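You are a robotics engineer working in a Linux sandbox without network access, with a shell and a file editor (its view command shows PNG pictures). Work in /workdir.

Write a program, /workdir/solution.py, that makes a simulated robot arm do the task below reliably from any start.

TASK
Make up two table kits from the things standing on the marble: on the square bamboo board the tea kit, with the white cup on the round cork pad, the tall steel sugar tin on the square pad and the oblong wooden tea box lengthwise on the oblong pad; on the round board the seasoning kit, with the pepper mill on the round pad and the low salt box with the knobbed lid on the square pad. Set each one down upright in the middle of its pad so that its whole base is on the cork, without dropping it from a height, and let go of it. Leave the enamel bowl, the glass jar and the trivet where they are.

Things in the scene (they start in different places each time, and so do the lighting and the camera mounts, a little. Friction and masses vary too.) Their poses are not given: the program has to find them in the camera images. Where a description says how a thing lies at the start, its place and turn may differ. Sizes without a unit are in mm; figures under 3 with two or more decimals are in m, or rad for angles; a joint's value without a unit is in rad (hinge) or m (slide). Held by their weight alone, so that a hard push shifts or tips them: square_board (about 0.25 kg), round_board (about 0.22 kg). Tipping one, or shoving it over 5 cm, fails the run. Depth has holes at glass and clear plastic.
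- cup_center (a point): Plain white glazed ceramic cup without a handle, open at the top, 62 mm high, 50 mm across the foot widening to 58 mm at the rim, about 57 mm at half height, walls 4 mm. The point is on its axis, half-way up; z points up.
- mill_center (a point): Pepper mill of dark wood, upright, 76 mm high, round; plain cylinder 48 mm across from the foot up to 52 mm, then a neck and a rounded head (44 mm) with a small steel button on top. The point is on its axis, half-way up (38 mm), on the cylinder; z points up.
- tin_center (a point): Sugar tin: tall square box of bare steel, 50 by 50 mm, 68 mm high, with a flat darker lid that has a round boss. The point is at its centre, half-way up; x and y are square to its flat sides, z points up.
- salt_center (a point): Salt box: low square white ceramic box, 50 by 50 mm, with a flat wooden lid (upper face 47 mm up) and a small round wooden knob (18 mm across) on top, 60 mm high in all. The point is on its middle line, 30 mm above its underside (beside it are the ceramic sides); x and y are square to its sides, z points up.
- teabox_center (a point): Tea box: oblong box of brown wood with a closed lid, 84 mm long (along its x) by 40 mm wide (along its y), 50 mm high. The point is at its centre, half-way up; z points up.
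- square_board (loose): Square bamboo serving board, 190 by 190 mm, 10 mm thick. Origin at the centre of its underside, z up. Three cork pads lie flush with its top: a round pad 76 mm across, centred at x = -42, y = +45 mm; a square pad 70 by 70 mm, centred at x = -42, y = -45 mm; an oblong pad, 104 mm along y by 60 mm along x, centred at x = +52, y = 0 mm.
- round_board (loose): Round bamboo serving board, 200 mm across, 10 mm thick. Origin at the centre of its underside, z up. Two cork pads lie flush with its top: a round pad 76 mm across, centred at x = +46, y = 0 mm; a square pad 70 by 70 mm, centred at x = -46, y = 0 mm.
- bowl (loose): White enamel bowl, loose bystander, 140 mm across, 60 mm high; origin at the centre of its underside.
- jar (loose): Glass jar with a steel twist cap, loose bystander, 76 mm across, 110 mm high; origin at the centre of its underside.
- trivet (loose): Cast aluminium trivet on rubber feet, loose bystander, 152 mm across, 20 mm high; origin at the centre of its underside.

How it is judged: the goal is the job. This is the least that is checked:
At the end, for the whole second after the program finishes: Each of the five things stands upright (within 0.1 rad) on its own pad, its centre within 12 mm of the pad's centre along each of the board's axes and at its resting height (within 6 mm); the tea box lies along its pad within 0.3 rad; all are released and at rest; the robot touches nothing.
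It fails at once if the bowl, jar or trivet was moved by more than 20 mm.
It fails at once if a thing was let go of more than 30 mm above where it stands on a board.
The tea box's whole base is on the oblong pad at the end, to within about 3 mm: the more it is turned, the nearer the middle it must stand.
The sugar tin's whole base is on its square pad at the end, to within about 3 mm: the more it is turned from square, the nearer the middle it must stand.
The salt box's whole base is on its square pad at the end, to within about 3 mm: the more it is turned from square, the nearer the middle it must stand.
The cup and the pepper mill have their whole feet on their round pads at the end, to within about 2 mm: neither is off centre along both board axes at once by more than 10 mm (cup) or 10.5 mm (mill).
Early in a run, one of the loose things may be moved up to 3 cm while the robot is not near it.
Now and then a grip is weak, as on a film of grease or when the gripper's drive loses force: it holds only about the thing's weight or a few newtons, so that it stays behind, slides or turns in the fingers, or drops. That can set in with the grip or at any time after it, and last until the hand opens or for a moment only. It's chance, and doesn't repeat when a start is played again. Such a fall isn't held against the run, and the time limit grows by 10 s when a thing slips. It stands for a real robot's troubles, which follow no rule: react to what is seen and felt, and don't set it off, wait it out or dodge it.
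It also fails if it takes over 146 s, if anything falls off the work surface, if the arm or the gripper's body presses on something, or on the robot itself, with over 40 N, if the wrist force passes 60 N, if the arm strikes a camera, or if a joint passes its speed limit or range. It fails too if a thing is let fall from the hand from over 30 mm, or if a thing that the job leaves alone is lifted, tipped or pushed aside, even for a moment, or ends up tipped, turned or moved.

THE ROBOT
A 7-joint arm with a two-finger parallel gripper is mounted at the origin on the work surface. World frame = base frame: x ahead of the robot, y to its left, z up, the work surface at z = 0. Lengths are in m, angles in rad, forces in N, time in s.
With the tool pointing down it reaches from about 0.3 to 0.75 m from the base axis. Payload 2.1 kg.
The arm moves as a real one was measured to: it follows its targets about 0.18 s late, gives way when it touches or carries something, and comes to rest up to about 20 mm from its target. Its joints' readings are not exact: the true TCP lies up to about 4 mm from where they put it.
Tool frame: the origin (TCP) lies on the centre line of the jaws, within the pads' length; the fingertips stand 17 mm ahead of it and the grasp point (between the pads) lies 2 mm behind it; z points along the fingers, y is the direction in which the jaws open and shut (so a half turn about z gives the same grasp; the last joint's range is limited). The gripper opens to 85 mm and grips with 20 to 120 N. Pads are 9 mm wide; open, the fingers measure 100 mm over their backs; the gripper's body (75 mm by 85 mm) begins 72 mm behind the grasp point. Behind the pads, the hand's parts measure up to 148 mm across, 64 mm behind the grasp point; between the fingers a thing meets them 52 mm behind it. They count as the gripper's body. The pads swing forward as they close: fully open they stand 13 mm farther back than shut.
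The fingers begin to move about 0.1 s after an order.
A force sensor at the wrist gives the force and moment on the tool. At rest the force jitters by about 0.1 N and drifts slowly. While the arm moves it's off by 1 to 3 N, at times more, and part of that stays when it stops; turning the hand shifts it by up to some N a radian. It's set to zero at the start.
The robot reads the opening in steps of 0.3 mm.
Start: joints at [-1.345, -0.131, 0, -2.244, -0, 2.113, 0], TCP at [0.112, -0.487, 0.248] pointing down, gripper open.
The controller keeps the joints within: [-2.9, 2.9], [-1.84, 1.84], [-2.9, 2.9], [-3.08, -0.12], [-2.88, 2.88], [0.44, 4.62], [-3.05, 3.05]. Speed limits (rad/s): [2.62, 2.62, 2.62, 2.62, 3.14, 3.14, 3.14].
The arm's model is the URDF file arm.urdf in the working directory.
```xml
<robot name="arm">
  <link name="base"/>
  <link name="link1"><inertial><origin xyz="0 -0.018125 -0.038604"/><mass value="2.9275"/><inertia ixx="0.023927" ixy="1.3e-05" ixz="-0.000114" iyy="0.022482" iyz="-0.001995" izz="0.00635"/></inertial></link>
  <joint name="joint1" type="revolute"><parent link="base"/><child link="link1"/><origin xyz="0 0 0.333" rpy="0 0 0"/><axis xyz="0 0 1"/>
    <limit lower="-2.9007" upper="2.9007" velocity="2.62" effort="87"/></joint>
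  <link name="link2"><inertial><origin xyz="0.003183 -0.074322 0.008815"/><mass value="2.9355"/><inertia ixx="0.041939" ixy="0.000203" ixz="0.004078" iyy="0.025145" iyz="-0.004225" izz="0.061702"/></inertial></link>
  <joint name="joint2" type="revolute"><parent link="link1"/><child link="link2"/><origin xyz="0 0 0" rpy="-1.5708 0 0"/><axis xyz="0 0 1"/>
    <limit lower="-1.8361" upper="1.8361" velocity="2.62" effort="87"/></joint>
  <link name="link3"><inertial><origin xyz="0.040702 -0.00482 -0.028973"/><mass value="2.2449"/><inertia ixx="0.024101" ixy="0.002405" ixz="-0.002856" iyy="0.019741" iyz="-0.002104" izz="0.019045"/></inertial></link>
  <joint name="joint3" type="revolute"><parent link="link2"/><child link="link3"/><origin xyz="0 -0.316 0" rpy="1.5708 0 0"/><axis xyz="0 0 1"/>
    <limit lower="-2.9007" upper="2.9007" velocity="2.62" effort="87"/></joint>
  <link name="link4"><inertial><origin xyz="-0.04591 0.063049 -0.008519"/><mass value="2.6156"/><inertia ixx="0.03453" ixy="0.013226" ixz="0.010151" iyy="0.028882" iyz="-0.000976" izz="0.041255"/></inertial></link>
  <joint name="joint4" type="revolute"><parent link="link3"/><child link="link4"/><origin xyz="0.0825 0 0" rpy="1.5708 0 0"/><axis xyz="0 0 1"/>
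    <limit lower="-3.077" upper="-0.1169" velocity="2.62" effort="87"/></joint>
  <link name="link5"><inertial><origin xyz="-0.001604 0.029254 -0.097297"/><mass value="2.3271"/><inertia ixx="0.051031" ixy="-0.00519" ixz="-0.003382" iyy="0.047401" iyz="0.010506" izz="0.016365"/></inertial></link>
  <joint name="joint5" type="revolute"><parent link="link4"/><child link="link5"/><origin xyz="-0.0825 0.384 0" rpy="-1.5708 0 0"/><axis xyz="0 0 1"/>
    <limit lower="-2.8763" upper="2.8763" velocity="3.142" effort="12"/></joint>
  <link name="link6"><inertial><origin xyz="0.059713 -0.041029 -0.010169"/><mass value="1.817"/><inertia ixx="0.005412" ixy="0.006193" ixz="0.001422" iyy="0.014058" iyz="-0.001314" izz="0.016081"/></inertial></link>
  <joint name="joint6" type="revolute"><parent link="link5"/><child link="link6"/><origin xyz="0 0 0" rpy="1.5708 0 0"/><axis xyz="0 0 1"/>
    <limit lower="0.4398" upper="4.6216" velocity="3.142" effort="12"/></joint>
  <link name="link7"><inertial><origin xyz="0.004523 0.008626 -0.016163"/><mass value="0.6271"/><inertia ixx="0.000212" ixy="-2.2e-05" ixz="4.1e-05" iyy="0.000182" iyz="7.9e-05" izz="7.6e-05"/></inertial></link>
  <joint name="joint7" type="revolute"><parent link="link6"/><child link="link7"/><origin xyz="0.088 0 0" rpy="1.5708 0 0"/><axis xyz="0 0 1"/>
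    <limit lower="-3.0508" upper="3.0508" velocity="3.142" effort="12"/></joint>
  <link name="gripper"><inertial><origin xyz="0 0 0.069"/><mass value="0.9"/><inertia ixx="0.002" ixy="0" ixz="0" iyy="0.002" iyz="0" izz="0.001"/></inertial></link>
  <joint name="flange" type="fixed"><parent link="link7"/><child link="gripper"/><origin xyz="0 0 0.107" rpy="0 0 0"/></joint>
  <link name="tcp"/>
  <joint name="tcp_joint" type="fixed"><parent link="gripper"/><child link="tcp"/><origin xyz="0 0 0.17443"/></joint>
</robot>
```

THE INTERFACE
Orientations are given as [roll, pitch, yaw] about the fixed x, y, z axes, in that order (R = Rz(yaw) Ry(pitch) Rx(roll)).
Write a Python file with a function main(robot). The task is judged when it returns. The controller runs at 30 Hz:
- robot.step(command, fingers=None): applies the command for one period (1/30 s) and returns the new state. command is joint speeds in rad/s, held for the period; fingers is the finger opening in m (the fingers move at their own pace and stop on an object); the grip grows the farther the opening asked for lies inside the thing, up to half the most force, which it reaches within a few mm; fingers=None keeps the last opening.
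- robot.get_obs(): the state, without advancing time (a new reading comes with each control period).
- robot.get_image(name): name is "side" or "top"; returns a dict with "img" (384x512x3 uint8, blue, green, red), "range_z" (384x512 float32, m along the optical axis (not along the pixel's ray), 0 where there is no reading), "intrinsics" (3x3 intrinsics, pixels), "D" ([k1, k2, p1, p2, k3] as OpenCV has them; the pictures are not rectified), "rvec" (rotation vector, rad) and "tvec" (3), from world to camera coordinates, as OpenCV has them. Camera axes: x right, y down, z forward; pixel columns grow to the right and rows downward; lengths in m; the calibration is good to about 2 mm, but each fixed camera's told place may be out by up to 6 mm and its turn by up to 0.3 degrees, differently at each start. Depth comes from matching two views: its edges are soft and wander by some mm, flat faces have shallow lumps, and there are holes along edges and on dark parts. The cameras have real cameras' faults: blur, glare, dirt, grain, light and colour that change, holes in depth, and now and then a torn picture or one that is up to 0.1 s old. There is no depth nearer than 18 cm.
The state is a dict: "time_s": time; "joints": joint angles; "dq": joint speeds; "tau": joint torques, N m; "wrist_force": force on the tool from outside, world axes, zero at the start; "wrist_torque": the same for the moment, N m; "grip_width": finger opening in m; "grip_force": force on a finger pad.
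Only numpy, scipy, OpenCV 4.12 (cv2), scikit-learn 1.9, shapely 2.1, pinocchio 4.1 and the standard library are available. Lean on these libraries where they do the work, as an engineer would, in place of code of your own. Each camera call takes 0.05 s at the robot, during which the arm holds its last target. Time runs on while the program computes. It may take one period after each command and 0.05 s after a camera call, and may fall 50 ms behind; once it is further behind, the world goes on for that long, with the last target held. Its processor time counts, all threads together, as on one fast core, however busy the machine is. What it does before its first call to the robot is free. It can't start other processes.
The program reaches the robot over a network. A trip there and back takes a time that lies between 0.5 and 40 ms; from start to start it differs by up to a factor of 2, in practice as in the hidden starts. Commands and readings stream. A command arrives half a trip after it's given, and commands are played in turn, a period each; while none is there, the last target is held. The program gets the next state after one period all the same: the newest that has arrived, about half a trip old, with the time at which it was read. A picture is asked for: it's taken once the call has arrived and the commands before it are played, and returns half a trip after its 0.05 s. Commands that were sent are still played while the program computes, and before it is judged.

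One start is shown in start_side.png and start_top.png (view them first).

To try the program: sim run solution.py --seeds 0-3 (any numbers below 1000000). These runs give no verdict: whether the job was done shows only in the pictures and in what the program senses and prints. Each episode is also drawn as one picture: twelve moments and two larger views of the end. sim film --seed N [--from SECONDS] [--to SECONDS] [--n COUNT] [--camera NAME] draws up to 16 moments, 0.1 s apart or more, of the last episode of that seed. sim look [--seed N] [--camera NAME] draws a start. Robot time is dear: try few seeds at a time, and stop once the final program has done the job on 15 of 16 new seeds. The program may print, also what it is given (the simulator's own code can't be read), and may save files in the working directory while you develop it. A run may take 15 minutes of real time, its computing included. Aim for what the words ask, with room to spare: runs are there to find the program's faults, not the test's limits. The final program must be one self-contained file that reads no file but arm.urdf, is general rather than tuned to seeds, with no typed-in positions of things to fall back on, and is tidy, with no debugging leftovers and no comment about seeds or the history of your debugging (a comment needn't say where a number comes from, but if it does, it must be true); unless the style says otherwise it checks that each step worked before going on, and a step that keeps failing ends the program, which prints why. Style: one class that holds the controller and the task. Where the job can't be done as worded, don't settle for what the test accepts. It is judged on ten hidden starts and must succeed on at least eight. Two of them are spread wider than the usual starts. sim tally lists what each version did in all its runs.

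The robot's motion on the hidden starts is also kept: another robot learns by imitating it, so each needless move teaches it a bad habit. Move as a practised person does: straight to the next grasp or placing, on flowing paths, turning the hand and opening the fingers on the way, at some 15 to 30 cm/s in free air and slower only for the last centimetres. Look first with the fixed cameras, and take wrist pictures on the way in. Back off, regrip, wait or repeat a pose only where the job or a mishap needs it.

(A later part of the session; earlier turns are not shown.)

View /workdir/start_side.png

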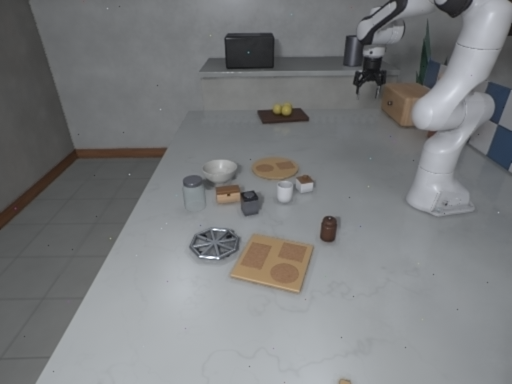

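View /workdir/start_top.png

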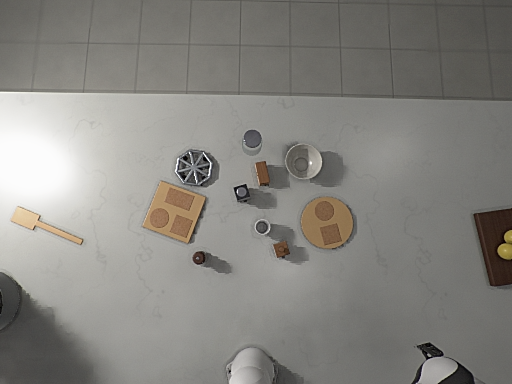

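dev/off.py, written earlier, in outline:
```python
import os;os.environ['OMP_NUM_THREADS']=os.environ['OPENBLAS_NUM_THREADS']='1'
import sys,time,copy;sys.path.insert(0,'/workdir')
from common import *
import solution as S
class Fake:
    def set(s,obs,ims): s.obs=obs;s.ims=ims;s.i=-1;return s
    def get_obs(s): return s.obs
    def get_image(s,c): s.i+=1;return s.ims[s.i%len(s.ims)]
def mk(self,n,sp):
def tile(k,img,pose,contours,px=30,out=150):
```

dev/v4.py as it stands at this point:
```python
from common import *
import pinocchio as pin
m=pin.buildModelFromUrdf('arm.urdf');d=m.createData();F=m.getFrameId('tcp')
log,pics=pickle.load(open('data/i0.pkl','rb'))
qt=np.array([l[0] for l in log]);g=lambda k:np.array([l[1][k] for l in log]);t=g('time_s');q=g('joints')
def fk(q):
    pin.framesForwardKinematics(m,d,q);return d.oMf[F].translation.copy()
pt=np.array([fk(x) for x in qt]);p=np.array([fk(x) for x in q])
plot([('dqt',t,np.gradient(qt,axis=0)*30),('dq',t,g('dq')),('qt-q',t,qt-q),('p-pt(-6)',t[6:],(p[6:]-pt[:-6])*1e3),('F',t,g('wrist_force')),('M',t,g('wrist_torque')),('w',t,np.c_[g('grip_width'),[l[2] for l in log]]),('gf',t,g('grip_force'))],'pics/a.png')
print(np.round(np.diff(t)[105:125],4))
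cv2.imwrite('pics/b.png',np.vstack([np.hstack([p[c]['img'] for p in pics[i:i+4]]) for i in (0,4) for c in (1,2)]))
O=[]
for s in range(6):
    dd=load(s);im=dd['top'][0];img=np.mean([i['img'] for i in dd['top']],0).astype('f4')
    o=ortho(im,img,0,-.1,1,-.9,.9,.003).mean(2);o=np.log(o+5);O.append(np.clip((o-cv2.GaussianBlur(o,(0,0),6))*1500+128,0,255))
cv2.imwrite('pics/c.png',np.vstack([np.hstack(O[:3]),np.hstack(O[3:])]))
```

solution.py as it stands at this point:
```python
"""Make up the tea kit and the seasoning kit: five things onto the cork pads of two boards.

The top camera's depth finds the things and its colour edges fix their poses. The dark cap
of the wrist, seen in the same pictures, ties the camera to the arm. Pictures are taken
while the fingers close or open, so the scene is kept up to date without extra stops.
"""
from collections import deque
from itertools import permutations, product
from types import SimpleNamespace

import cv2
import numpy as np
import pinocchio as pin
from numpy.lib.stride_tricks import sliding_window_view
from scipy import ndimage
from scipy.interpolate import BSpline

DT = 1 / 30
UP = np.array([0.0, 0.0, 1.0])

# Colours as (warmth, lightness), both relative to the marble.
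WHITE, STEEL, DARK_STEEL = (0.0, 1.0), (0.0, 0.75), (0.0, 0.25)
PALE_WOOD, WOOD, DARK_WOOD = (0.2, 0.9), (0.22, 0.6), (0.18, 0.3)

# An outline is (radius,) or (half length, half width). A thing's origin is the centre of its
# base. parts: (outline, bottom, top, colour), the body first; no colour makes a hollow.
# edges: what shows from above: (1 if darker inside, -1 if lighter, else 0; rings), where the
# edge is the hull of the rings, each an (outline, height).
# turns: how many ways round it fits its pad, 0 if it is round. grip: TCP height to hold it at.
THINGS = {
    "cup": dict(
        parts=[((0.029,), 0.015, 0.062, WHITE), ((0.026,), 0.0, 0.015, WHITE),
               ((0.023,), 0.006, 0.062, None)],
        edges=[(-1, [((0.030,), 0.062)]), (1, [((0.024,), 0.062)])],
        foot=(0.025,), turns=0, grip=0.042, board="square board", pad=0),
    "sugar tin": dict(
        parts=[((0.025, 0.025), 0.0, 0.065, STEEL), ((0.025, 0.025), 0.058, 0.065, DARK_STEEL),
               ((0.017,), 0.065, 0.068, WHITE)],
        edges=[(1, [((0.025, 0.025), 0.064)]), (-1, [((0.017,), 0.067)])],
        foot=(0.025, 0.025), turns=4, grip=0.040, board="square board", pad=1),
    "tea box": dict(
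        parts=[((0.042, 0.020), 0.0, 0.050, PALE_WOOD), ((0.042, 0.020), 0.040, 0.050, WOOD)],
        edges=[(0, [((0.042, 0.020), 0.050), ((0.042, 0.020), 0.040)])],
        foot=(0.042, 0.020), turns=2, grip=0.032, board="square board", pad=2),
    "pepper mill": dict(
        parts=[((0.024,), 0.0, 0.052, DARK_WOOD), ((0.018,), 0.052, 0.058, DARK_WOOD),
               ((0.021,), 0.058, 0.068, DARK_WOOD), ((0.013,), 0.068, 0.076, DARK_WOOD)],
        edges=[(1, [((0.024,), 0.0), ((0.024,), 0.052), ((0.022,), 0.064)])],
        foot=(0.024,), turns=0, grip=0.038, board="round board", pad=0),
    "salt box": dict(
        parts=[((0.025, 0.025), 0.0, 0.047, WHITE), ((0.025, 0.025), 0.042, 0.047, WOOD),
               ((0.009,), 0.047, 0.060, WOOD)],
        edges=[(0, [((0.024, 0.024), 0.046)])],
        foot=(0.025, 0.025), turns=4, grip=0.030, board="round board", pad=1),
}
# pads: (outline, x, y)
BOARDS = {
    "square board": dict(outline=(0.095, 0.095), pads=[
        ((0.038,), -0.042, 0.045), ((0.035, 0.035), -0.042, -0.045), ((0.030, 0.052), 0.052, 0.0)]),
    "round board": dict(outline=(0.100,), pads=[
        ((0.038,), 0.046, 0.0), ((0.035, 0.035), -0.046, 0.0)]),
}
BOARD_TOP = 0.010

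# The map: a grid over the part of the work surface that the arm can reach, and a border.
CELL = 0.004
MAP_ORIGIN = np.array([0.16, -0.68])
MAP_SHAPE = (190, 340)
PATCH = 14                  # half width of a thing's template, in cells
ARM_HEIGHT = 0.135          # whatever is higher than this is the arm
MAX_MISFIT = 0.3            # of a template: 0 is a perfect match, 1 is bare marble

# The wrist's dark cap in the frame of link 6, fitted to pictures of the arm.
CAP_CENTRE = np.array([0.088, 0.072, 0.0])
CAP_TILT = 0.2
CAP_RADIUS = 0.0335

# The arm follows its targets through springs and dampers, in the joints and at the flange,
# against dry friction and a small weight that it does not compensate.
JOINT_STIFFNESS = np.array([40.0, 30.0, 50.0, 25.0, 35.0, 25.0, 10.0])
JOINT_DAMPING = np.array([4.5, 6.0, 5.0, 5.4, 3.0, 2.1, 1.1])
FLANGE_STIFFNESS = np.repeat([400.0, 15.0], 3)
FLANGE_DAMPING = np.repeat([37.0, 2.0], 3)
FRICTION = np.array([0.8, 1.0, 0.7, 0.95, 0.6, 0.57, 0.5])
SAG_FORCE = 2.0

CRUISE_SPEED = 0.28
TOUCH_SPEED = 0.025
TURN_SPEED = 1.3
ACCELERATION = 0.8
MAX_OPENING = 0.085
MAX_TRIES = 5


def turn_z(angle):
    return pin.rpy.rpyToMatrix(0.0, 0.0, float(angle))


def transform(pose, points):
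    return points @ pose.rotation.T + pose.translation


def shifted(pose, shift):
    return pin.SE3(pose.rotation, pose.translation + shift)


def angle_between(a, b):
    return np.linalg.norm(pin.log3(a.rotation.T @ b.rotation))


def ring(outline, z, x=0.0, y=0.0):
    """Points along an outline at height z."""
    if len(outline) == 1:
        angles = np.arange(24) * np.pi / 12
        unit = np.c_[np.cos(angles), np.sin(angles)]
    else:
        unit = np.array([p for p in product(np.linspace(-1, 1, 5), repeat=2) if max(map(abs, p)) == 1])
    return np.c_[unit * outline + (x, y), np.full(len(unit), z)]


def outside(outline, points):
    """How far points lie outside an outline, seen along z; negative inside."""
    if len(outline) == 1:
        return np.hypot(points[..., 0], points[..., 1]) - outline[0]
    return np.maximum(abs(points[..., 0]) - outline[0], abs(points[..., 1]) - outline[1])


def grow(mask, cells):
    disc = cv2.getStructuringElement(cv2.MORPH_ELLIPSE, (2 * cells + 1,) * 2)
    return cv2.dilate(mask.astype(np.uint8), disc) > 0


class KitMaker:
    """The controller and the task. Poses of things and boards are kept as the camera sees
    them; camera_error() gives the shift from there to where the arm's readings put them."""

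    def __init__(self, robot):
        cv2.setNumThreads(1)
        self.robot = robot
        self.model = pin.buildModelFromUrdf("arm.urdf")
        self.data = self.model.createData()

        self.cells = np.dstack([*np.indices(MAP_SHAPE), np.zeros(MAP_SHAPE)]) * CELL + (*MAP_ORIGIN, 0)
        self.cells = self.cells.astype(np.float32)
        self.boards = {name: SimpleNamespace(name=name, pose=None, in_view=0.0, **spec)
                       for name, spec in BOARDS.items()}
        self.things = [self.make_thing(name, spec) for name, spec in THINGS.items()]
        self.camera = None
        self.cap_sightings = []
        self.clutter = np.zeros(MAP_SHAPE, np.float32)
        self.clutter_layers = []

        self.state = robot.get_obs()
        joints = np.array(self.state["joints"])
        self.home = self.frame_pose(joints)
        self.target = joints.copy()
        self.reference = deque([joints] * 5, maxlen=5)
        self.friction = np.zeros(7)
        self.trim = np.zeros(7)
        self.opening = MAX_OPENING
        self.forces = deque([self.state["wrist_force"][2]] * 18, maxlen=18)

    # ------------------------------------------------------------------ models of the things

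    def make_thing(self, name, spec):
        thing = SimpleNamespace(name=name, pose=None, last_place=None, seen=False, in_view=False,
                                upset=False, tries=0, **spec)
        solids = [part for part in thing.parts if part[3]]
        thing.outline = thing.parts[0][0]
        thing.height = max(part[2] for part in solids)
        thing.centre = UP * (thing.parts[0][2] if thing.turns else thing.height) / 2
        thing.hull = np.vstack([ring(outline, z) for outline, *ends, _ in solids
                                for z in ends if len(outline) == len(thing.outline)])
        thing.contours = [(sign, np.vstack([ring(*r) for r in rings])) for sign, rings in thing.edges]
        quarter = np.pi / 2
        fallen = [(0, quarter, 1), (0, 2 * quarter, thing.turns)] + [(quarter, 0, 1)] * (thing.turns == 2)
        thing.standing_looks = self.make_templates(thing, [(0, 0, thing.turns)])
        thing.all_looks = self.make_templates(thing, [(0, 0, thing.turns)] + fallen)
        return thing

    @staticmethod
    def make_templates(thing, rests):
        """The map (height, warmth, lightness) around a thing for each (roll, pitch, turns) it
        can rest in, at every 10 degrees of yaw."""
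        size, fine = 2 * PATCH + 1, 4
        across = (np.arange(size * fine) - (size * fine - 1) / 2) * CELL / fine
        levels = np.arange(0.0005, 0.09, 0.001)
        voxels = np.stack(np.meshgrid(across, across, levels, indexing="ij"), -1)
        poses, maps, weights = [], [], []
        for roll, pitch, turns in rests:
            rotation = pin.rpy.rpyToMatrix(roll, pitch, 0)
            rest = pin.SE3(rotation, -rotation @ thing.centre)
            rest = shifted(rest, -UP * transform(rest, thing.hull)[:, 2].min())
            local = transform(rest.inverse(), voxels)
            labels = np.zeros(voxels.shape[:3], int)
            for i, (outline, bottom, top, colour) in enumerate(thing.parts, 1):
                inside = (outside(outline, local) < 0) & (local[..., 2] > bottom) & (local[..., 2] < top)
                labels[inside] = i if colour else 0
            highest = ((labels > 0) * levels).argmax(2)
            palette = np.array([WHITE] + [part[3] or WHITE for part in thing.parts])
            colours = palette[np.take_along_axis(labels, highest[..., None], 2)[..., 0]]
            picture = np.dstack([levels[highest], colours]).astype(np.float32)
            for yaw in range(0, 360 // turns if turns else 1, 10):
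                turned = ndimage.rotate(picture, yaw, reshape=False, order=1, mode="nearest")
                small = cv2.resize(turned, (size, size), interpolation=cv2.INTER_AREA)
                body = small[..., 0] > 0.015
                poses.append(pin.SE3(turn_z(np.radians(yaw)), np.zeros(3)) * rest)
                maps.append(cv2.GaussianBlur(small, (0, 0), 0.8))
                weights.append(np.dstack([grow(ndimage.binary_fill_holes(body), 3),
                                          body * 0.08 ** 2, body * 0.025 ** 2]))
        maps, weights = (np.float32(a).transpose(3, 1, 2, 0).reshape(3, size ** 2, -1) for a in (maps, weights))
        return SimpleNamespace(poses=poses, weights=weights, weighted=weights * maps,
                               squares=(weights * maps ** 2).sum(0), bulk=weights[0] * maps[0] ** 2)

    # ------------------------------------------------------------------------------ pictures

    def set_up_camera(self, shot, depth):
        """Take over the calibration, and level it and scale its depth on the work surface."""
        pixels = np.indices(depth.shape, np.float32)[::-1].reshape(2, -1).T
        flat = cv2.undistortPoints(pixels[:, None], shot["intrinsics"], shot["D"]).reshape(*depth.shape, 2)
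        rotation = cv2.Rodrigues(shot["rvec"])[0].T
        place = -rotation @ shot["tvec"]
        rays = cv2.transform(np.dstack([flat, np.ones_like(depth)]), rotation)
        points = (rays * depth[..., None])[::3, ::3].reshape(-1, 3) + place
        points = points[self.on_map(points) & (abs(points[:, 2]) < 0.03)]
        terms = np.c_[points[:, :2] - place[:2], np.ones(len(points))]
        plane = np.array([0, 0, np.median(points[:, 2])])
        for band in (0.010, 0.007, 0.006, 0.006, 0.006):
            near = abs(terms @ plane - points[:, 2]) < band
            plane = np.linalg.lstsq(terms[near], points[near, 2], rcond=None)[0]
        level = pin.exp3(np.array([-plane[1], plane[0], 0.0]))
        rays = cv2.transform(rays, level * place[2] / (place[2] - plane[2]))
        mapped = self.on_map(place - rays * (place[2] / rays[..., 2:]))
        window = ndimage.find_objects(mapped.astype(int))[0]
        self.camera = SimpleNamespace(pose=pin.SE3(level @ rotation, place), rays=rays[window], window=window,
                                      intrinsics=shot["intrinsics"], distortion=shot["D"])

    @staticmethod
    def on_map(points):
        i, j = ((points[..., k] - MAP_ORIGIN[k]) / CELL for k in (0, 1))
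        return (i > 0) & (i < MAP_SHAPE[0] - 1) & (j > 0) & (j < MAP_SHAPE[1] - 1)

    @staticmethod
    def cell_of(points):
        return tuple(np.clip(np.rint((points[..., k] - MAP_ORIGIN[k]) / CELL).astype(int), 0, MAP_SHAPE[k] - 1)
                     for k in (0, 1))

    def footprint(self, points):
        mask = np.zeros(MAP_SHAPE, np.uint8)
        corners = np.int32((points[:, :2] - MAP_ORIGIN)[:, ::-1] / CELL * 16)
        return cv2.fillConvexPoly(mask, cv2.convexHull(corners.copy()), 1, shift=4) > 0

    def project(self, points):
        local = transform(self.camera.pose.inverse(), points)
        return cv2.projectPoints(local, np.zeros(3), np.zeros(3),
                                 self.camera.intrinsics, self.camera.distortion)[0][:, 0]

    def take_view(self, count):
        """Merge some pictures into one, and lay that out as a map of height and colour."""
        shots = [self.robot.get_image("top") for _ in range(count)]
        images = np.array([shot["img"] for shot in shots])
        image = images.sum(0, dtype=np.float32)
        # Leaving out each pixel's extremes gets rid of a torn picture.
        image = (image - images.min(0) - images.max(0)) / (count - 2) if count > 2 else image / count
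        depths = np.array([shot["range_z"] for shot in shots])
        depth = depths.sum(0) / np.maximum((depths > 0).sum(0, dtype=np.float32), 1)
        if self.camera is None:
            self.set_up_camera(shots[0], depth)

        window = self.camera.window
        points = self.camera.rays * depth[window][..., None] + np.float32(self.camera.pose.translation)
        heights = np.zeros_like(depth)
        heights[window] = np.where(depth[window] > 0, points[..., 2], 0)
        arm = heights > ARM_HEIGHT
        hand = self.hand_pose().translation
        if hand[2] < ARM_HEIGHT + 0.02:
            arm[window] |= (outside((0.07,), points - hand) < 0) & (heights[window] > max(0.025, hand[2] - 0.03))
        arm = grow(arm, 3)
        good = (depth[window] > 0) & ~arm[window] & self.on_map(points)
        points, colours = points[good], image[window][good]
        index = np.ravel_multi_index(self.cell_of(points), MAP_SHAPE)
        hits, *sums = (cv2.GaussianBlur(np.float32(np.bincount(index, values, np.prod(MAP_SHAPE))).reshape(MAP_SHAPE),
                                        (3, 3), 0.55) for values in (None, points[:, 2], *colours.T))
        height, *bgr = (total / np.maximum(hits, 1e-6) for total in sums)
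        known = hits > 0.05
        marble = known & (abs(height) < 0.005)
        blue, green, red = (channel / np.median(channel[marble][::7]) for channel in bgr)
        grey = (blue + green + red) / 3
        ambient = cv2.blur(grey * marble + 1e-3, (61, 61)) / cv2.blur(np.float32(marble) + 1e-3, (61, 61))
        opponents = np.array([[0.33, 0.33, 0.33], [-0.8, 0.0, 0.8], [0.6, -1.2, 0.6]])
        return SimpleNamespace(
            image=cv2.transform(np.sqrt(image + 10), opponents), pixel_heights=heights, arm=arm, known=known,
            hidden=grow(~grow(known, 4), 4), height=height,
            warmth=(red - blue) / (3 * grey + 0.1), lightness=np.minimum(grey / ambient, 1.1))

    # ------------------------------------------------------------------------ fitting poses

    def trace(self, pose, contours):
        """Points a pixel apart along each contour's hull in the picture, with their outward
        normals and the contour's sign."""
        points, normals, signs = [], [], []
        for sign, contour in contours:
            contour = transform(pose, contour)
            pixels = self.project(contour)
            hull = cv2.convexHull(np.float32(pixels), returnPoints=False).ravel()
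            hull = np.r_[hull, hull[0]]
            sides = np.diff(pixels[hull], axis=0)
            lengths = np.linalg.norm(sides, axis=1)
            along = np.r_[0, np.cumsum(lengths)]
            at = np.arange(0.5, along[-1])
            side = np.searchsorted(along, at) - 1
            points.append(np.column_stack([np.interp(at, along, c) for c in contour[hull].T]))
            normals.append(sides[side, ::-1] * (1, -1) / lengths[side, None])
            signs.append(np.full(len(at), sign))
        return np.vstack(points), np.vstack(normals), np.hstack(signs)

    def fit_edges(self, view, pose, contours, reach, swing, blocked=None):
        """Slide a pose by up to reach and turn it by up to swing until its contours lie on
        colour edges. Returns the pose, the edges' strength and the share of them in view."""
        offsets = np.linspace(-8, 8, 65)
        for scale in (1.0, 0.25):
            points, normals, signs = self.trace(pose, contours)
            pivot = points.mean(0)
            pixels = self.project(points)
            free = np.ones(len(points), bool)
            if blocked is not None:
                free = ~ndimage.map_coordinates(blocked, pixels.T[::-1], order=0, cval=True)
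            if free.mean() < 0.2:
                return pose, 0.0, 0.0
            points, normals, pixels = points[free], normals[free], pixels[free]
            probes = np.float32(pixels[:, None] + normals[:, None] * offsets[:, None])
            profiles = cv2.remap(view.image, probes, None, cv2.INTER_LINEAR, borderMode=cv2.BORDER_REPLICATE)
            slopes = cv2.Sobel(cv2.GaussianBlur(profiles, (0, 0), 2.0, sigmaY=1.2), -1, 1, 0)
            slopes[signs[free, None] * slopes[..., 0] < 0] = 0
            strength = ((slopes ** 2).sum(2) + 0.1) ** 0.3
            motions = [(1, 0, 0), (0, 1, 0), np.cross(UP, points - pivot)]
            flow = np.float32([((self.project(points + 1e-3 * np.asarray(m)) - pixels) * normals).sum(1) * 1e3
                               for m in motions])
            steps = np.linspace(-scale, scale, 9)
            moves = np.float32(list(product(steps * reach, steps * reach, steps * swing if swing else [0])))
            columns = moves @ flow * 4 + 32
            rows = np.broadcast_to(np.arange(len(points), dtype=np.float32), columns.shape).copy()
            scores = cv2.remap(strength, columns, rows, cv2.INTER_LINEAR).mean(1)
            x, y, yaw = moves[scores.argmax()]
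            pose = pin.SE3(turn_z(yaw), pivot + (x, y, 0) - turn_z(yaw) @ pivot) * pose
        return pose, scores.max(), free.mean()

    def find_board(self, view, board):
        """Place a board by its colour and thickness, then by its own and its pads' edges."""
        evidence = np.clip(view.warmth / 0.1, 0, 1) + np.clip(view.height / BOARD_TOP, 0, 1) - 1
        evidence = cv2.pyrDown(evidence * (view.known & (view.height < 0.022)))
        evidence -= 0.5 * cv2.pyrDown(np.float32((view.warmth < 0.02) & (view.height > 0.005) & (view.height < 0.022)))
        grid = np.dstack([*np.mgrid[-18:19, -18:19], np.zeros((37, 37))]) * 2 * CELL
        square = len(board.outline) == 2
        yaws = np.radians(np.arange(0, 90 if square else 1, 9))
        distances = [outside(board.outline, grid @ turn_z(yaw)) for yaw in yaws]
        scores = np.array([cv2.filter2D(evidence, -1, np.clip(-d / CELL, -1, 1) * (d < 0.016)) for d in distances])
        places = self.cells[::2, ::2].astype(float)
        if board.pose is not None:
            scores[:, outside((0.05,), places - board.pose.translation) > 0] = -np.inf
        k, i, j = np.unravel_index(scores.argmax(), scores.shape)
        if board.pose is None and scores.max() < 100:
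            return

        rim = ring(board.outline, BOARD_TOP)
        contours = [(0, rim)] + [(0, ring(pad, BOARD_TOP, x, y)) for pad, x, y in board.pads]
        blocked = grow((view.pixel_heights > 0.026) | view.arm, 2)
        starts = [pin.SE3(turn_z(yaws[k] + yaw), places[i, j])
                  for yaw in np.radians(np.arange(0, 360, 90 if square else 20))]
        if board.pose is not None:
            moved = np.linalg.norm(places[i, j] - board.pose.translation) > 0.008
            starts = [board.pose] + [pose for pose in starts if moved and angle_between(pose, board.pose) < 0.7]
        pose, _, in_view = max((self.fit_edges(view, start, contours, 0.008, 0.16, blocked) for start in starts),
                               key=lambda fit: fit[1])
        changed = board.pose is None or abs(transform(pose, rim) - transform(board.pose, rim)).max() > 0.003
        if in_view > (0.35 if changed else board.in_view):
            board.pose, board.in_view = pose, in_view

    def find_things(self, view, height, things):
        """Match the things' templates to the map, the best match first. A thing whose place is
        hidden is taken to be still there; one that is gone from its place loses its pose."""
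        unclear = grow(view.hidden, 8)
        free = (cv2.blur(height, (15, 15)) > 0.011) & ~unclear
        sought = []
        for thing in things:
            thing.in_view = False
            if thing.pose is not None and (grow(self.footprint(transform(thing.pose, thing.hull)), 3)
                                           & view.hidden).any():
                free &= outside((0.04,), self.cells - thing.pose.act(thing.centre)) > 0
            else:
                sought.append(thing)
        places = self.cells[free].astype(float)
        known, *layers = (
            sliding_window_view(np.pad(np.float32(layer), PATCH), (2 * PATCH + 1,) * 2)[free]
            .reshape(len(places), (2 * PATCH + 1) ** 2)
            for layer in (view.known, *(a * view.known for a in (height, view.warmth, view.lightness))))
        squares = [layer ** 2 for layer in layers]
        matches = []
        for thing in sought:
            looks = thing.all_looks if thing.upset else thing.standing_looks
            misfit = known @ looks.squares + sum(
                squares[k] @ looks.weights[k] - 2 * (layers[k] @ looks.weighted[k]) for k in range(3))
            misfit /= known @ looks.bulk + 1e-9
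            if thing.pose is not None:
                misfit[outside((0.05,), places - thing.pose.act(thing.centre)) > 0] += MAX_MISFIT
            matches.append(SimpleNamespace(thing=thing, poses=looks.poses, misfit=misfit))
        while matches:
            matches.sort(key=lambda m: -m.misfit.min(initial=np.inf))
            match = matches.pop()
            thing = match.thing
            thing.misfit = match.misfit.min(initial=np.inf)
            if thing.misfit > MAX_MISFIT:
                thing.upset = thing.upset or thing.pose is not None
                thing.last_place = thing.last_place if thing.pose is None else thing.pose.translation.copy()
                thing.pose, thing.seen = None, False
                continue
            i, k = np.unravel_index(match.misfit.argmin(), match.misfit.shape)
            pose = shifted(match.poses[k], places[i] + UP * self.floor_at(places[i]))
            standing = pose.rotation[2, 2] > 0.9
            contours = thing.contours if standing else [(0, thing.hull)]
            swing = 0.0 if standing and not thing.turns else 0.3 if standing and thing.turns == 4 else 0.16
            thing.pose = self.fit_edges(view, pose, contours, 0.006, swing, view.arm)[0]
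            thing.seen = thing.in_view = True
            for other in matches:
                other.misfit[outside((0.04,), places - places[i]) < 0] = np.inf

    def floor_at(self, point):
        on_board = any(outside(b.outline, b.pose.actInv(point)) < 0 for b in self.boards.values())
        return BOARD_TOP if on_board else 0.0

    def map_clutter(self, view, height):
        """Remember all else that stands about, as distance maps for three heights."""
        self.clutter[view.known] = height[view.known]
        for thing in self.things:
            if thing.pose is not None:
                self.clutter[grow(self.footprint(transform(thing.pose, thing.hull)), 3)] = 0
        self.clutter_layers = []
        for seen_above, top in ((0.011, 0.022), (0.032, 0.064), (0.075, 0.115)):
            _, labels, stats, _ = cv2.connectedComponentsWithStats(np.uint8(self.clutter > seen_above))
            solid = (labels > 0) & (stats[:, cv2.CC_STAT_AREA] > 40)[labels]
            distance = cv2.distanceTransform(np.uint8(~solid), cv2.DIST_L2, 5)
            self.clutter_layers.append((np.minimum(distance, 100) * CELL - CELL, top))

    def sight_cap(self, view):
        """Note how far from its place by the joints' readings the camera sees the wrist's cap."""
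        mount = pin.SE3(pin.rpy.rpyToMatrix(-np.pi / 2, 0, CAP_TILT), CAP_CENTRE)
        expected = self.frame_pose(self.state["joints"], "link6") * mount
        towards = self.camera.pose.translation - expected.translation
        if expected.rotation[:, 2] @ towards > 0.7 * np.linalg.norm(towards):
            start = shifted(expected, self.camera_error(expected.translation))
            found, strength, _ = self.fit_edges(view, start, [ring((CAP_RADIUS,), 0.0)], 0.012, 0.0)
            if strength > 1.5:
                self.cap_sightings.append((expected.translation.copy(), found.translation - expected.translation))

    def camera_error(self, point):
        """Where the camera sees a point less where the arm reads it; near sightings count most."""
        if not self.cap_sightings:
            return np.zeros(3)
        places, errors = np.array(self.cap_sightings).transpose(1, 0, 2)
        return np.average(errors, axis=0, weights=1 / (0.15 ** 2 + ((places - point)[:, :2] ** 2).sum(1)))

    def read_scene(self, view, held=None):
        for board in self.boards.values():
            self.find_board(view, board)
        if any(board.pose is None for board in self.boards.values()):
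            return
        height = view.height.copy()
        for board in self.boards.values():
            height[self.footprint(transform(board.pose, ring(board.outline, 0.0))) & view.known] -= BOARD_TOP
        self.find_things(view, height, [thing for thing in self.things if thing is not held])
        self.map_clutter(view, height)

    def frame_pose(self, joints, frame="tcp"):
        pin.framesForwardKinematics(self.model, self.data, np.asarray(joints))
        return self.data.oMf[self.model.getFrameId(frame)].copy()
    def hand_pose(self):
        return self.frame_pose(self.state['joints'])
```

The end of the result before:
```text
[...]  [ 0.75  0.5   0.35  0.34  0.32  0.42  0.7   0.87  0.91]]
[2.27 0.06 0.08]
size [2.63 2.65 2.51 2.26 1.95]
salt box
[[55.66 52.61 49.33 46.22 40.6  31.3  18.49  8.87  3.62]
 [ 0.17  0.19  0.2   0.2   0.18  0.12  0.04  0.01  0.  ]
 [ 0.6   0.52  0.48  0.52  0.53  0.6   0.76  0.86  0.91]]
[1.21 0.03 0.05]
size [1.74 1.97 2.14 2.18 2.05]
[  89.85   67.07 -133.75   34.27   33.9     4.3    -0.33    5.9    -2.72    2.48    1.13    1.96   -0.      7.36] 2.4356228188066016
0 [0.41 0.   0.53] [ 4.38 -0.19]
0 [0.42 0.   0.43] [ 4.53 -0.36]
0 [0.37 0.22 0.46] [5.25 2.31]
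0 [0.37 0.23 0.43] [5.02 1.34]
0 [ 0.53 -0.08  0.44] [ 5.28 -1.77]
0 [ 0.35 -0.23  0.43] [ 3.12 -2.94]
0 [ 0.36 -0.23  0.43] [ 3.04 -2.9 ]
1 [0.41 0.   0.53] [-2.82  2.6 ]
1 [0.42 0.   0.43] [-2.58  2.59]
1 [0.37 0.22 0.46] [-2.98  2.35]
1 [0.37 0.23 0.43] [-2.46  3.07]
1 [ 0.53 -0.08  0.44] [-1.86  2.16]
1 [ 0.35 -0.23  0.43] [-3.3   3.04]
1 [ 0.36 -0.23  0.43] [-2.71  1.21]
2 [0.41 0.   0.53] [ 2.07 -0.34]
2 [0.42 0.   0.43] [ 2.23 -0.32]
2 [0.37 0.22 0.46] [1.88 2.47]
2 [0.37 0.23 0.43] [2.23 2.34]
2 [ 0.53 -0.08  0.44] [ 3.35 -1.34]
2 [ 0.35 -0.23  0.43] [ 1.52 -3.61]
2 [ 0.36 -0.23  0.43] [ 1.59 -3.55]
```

```bash
cd /workdir; sed -i 's/^CAP_CENTRE.*/CAP_CENTRE = np.array([0.090, 0.072, 0.0])/; s/^CAP_TILT.*/CAP_TILT = -0.25/; s/((0.023,), 0.006, 0.062, None)/((0.0245,), 0.006, 0.062, None)/; s/((0.024, 0.024), 0.046)/((0.025, 0.025), 0.046)/' src/a_head.py; sed -i 's/small, (0, 0), 0.8)/small, (0, 0), 1.3)/' src/b_see.py; cat src/*.py > solution.py;  python3 dev/v8.py 2>&1 | tail -22; python3 dev/off.py
```

View /workdir/pics/a.png

```text
Traceback (most recent call last):
  File "/workdir/dev/v8.py", line 11, in <module>
    t=k.things[i];o=S.outside(t.outline,S.transform(t.pose.inverse(),k.cells))
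                                                    ^^^^^^^^^^^^^^
AttributeError: 'NoneType' object has no attribute 'inverse'
0 [0.04 0.28 0.02 0.12] [0.26, 0.08, 0.15, 0.4, 0.08] ['0.0/0.0', '1.7/35.8', '0.0/0.0', None, '0.5/0.3', '0.0/0.0', '0.0/0.0']
1 [0.04 0.26 0.02 0.1 ] [0.47, 0.06, 0.06, 0.04, 0.08] [None, '0.0/0.0', '0.1/0.8', '0.0/0.0', '0.0/0.0', '0.0/0.0', '0.0/0.0']
2 [0.04 0.27 0.02 0.12] [0.27, 0.11, 0.03, 0.08, 0.07] [None, '0.4/0.0', '0.8/0.8', '0.0/0.0', '0.4/0.0', '0.0/0.0', '0.0/0.0']
3 [0.04 0.28 0.02 0.18] [0.12, 0.08, 0.04, 0.08, 0.05] ['0.0/0.0', '0.0/0.0', '0.1/0.6', '0.0/0.0', '0.0/0.0', '0.0/0.0', '0.0/0.0']
4 [0.04 0.28 0.02 0.12] [0.27, 0.1, 0.05, 0.04, 0.04] ['0.0/0.0', '0.1/0.0', '0.4/0.3', '0.0/0.0', '0.0/0.0', '0.0/0.0', '0.0/0.0']
5 [0.04 0.29 0.02 0.14] [0.17, 0.08, 0.03, 0.05, 0.05] ['0.0/0.0', '0.0/1.4', '0.0/0.0', '0.0/0.0', '0.0/0.3', '0.0/0.0', '0.0/0.0']
6 [0.03 0.27 0.02 0.14] [0.19, 0.07, 0.08, 0.04, 0.06] ['0.0/0.0', '0.5/0.0', '0.1/0.0', '0.5/0.0', '0.0/0.0', '0.0/0.0', '0.0/0.0']
7 [0.04 0.31 0.02 0.13] [0.22, 0.06, 0.04, 0.08, 0.06] ['0.5/0.0', '0.0/0.0', '0.2/0.6', '0.0/0.0', '0.0/0.0', '0.0/0.0', '0.0/0.0']
8 [0.04 0.29 0.02 0.14] [0.27, 0.07, 0.04, 0.09, 0.05] ['0.6/0.0', '0.2/0.0', '0.0/0.0', '0.0/0.0', '0.4/1.4', '0.0/0.0', '0.0/0.0']
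9 [0.04 0.29 0.02 0.09] [0.26, 0.03, 0.04, 0.05, 0.03] ['0.0/0.0', '0.0/0.0', '0.4/0.6', '0.5/0.0', '0.0/0.0', '0.0/0.0', '0.0/0.0']
10 [0.04 0.28 0.02 0.13] [0.13, 0.04, 0.04, 0.07, 0.04] ['0.0/0.0', '0.0/1.4', '0.4/0.0', '0.0/0.0', '0.5/0.0', '0.0/0.0', '0.0/0.0']
11 [0.04 0.27 0.02 0.11] [0.21, 0.06, 0.06, 0.06, 0.03] ['0.0/0.0', '0.0/0.0', '0.5/0.0', '0.0/0.0', '0.0/0.0', '0.0/0.0', '0.0/0.0']
12 [0.04 0.3  0.02 0.12] [0.36, 0.05, 0.03, 0.05, 0.04] [None, '0.4/1.1', '0.0/0.0', '0.5/0.0', '0.5/0.0', '0.0/0.0', '0.0/0.0']
13 [0.04 0.29 0.02 0.13] [0.2, 0.05, 0.05, 0.04, 0.05] ['0.0/0.0', '0.2/0.3', '0.8/0.0', '0.8/0.0', '0.0/0.0', '0.0/0.0', '0.0/0.0']
14 [0.04 0.29 0.02 0.14] [0.35, 0.03, 0.04, 0.04, 0.06] [None, '0.0/0.0', '0.1/0.8', '0.0/0.0', '0.0/1.4', '0.0/0.0', '0.0/0.0']
15 [0.04 0.31 0.02 0.15] [0.28, 0.09, 0.03, 0.06, 0.06] [None, '0.5/0.0', '0.4/0.6', '0.0/0.0', '0.5/0.0', '0.0/0.0', '0.0/0.0']
```

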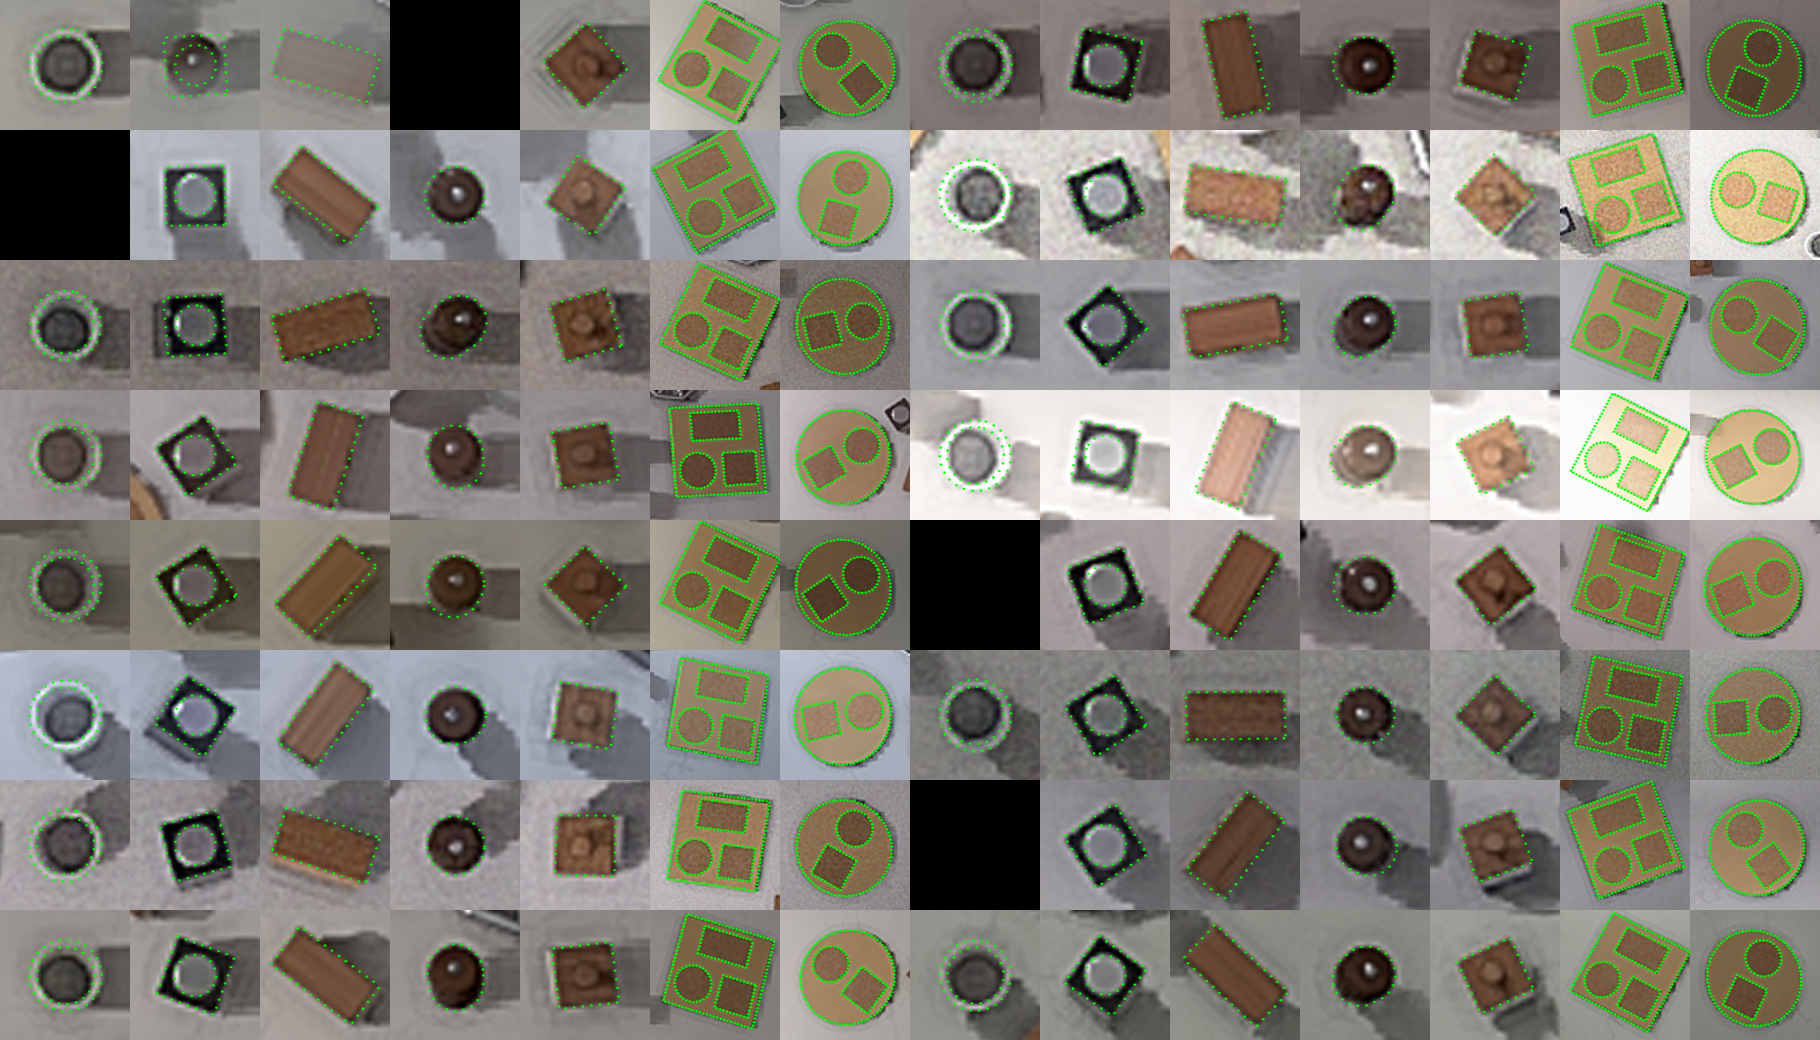

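```bash
cd /workdir; python3 - <<'E'
p='src/a_head.py';s=open(p).read()
s=s.replace("WHITE, STEEL, DARK_STEEL = (0.0, 1.0), (0.0, 0.75), (0.0, 0.25)","WHITE, STEEL, SHADED, DARK_STEEL = (0.0, 0.95), (0.0, 0.75), (0.0, 0.5), (0.0, 0.25)")
s=s.replace("PALE_WOOD, WOOD, DARK_WOOD = (0.2, 0.9), (0.22, 0.6), (0.18, 0.3)","PALE_WOOD, WOOD, DARK_WOOD = (0.19, 0.9), (0.19, 0.57), (0.15, 0.35)")
s=s.replace("((0.026,), 0.0, 0.015, WHITE)","((0.026,), 0.0, 0.015, SHADED)").replace("((0.0245,), 0.006","((0.0235,), 0.006")
open(p,'w').write(s)
p='src/b_see.py';s=open(p).read()
s=s.replace("body = small[..., 0] > 0.015","body = ndimage.binary_fill_holes(small[..., 0] > 0.015)")
s=s.replace("small, (0, 0), 1.3)","small, (0, 0), 1.7)")
s=s.replace("""np.dstack([grow(ndimage.binary_fill_holes(body), 3),
                                          body * 0.08 ** 2, body * 0.025 ** 2]))""","np.dstack([grow(body, 3), body * 0.1 ** 2, body * 0.025 ** 2]))")
a=s.index("    def find_things");b=s.index("    def floor_at")
s=s[:a]+'''    @staticmethod
    def match_templates(view, height, free, things):
        """For each thing and free cell, the least misfit and the template that has it."""
        known = np.float32(view.known)
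        scale = known / np.maximum(cv2.GaussianBlur(known, (0, 0), 1.2), 1e-3)
        layers = [cv2.GaussianBlur(layer * known, (0, 0), 1.2) * scale
                  for layer in (height, view.warmth, view.lightness)]
        size = 2 * PATCH + 1
        known, *layers = (sliding_window_view(np.pad(layer, PATCH), (size, size))[free].reshape(-1, size ** 2)
                          for layer in (known, *layers))
        squares = [layer ** 2 for layer in layers]
        misfits = []
        for thing in things:
            looks = thing.all_looks if thing.upset else thing.standing_looks
            misfit = known @ looks.squares + sum(
                squares[k] @ looks.weights[k] - 2 * (layers[k] @ looks.weighted[k]) for k in range(3))
            misfits.append(misfit / (known @ looks.bulk + 1e-9))
        return np.array([m.min(1) for m in misfits]), np.array([m.argmin(1) for m in misfits])

    def find_things(self, view, height, things):
        """Share out the best-matching places among the things. A thing whose place is hidden
        is taken to be still there; one that is gone from its place loses its pose."""
        free = (cv2.blur(height, (15, 15)) > 0.008) & ~grow(view.hidden, 8)
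        free[::2, ::2] = free[1::2, 1::2] = False
        sought = []
        for thing in things:
            thing.in_view = False
            if thing.pose is not None and (self.ground_of(thing) & view.hidden).any():
                free &= outside((0.04,), self.cells - thing.pose.act(thing.centre)) > 0
            else:
                sought.append(thing)
        if not sought or not free.any():
            return
        places = self.cells[free].astype(float)
        misfits, templates = self.match_templates(view, height, free, sought)
        for misfit, thing in zip(misfits, sought):
            if thing.pose is not None:
                misfit[outside((0.05,), places - thing.pose.act(thing.centre)) > 0] = 1.0

        sites, best = [], misfits.min(0)
        while len(sites) < len(sought) or best.min() < MAX_MISFIT:
            distance = outside((0.0,), places - places[best.argmin()])
            sites.append(np.where((distance < 0.02) & (best < MAX_MISFIT), misfits, 1.0))
            best[distance < 0.04] = 1.0
        sites = np.stack(sites, axis=1)
        for t, site in zip(*linear_sum_assignment(np.minimum(sites.min(2), MAX_MISFIT))):
            thing, i = sought[t], sites[t, site].argmin()
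            if sites[t, site, i] < MAX_MISFIT:
                self.fit_thing(view, thing, shifted(thing.all_looks.poses[templates[t, i]],
                                                    places[i] + UP * self.floor_at(places[i])))
            elif thing.pose is not None:
                self.mark_lost(thing, thing.pose.translation)

    def fit_thing(self, view, thing, rough):
        standing = rough.rotation[2, 2] > 0.9
        contours = thing.contours if standing else [(0, thing.hull)]
        swing = {0: 0.0, 2: 0.2, 4: 0.5}[thing.turns] if standing else 0.3
        thing.pose = self.fit_edges(view, rough, contours, 0.008, swing, view.arm)[0]
        thing.seen = thing.in_view = True

    @staticmethod
    def mark_lost(thing, near):
        thing.last_place = np.array([near[0], near[1], 0.0])
        thing.pose, thing.seen, thing.upset = None, False, True

    def ground_of(self, thing):
        return grow(self.footprint(transform(thing.pose, thing.hull)), 3)

'''+s[b:]
s=s.replace("self.clutter[grow(self.footprint(transform(thing.pose, thing.hull)), 3)] = 0","self.clutter[self.ground_of(thing)] = 0")
s=s.replace("[ring((CAP_RADIUS,), 0.0)]","[(1, ring((CAP_RADIUS,), 0.0))]")
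open(p,'w').write(s)
E
sed -i 's/^from scipy.interpolate import BSpline/&\nfrom scipy.optimize import linear_sum_assignment/' src/a_head.py
cat src/*.py > solution.py
cat > dev/v9.py <<'E'
from off import *
np.set_printoptions(precision=2,suppress=True,linewidth=170)
S.MAX_MISFIT=.5
mt=S.KitMaker.match_templates;ft=S.KitMaker.fit_thing;G={}
def m2(view,h,free,things): r=mt(view,h,free,things);G['m']=r[0].copy();G['f']=free;G['h']=h;return r
def f2(self,view,t,rough): ft(self,view,t,rough);t.mv=(np.linalg.norm(t.pose.translation-rough.translation)*1e3,np.degrees(S.angle_between(t.pose,rough)))
S.KitMaker.match_templates=staticmethod(m2);S.KitMaker.fit_thing=f2
C=[];MV=[];T=[]
for s in range(16):
    d=load(s);k=S.KitMaker(Fake().set(d['obs'],d['top']));v=k.take_view(3);k.read_scene(v);P=k.cells[G['f']]
    D=np.array([np.hypot(*(P-t.pose.translation)[:,:2].T) for t in k.things]);M=list(D<.03)+[D.min(0)>.04]
    C.append([[m[x].min() for x in M] for m in G['m']]);MV.append([t.mv for t in k.things])
    i,j=k.cell_of(k.things[0].pose.translation);T.append(cv2.resize(cv2.applyColorMap(np.uint8(np.clip(G['h'][i-14:i+15,j-14:j+15]/.06*255,0,255)),cv2.COLORMAP_TURBO),(174,174),interpolation=0))
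C=np.array(C);print('true');print(np.array([C[:,i,i] for i in range(5)]));print('min');print(C.min(0));print(C[:,0,5]);print(np.array(MV).transpose(2,1,0))
cv2.imwrite('pics/b.png',np.vstack([np.hstack(T[:8]),np.hstack(T[8:])]))
E
python3 dev/v9.py;python3 dev/v8.py 2>&1 | tail -22
```

View /workdir/pics/b.png

```text
true
[[0.11 0.27 0.11 0.09 0.12 0.07 0.09 0.09 0.08 0.14 0.06 0.08 0.19 0.1  0.15 0.11]
 [0.08 0.04 0.09 0.06 0.08 0.06 0.06 0.05 0.05 0.03 0.03 0.04 0.03 0.04 0.03 0.07]
 [0.15 0.06 0.04 0.03 0.04 0.03 0.07 0.02 0.04 0.03 0.04 0.05 0.03 0.05 0.02 0.02]
 [0.06 0.03 0.07 0.08 0.03 0.03 0.02 0.06 0.09 0.03 0.05 0.04 0.04 0.03 0.03 0.05]
 [0.07 0.06 0.06 0.04 0.03 0.03 0.04 0.04 0.04 0.02 0.04 0.02 0.03 0.04 0.04 0.04]]
min
[[0.06 3.64 2.26 2.64 1.79 0.23]
 [0.41 0.03 0.18 0.05 0.12 0.22]
 [0.45 0.41 0.02 0.33 0.17 0.29]
 [0.45 0.23 0.18 0.02 0.09 0.29]
 [0.45 0.41 0.17 0.12 0.02 0.33]]
[0.29 0.3  0.3  0.33 0.34 0.29 0.28 0.28 0.27 0.28 0.32 0.29 0.23 0.32 0.27 0.26]
[[[ 1.    8.06  4.61  4.47  6.    5.    5.41  7.78  5.66  7.57  6.71  8.94 10.    3.81  4.3   3.64]
  [ 3.54  0.    5.6   3.54  2.    2.83  4.04  1.12  0.5   5.59  2.56  4.    2.69  0.71  3.53  4.47]
  [ 4.62  5.7   4.75  8.16  4.27  1.42  2.83  5.01  3.65  4.47  7.21  2.24  1.58  6.32  2.89  2.01]
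  [ 2.    2.    4.61  3.    1.    2.    3.04  5.39  3.91  5.41  4.61  4.47  4.72  1.58  1.12  3.35]
  [ 6.1   1.57  4.3   3.2   2.09  1.57  1.    5.5   1.59  2.91  0.    2.24  2.09  1.81  2.84  4.62]]

 [[ 0.    0.    0.    0.    0.    0.    0.    0.    0.    0.    0.    0.    0.    0.    0.    0.  ]
  [ 1.79  0.    7.16  5.37  1.79  3.58  3.58  1.79  1.79  0.    1.79  0.    0.    1.79  5.37  7.16]
  [ 6.45  0.    6.45  6.45  2.15  2.15  2.86  5.01  5.73  0.    2.86  0.72  0.    0.    7.16  2.86]
  [ 0.    0.    0.    0.    0.    0.    0.    0.    0.    0.    0.    0.    0.    0.    0.    0.  ]
  [ 1.79  3.58  1.79  1.79  5.37  8.95  0.    1.79  3.58  5.37  0.    3.58  8.95  3.58  7.16  1.79]]]
[  91.92   58.67 -242.46   35.41   33.97    2.52   -0.19   10.81   -4.39    2.37    6.41    0.23   -0.03   12.1 ] 0.6691532125707595
0 [0.41 0.   0.53] [ 2.89 -0.48]
0 [0.42 0.   0.43] [ 3.19 -0.59]
0 [0.37 0.22 0.46] [3.09 4.  ]
0 [0.37 0.23 0.43] [3.39 3.96]
0 [ 0.53 -0.08  0.44] [ 4.69 -2.7 ]
0 [ 0.35 -0.23  0.43] [ 0.84 -4.76]
0 [ 0.36 -0.23  0.43] [ 0.79 -4.81]
1 [0.41 0.   0.53] [-4.19  2.25]
1 [0.42 0.   0.43] [-3.82  2.31]
1 [0.37 0.22 0.46] [-4.71  4.48]
1 [0.37 0.23 0.43] [-4.24  4.46]
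1 [ 0.53 -0.08  0.44] [-2.85  1.53]
1 [ 0.35 -0.23  0.43] [-4.7  -0.49]
1 [ 0.36 -0.23  0.43] [-4.78 -0.56]
2 [0.41 0.   0.53] [ 0.59 -0.97]
2 [0.42 0.   0.43] [ 0.9  -0.87]
2 [0.37 0.22 0.46] [-0.22  3.89]
2 [0.37 0.23 0.43] [0.42 3.82]
2 [ 0.53 -0.08  0.44] [ 2.87 -2.49]
2 [ 0.35 -0.23  0.43] [-0.69 -5.74]
2 [ 0.36 -0.23  0.43] [-0.66 -5.62]
```

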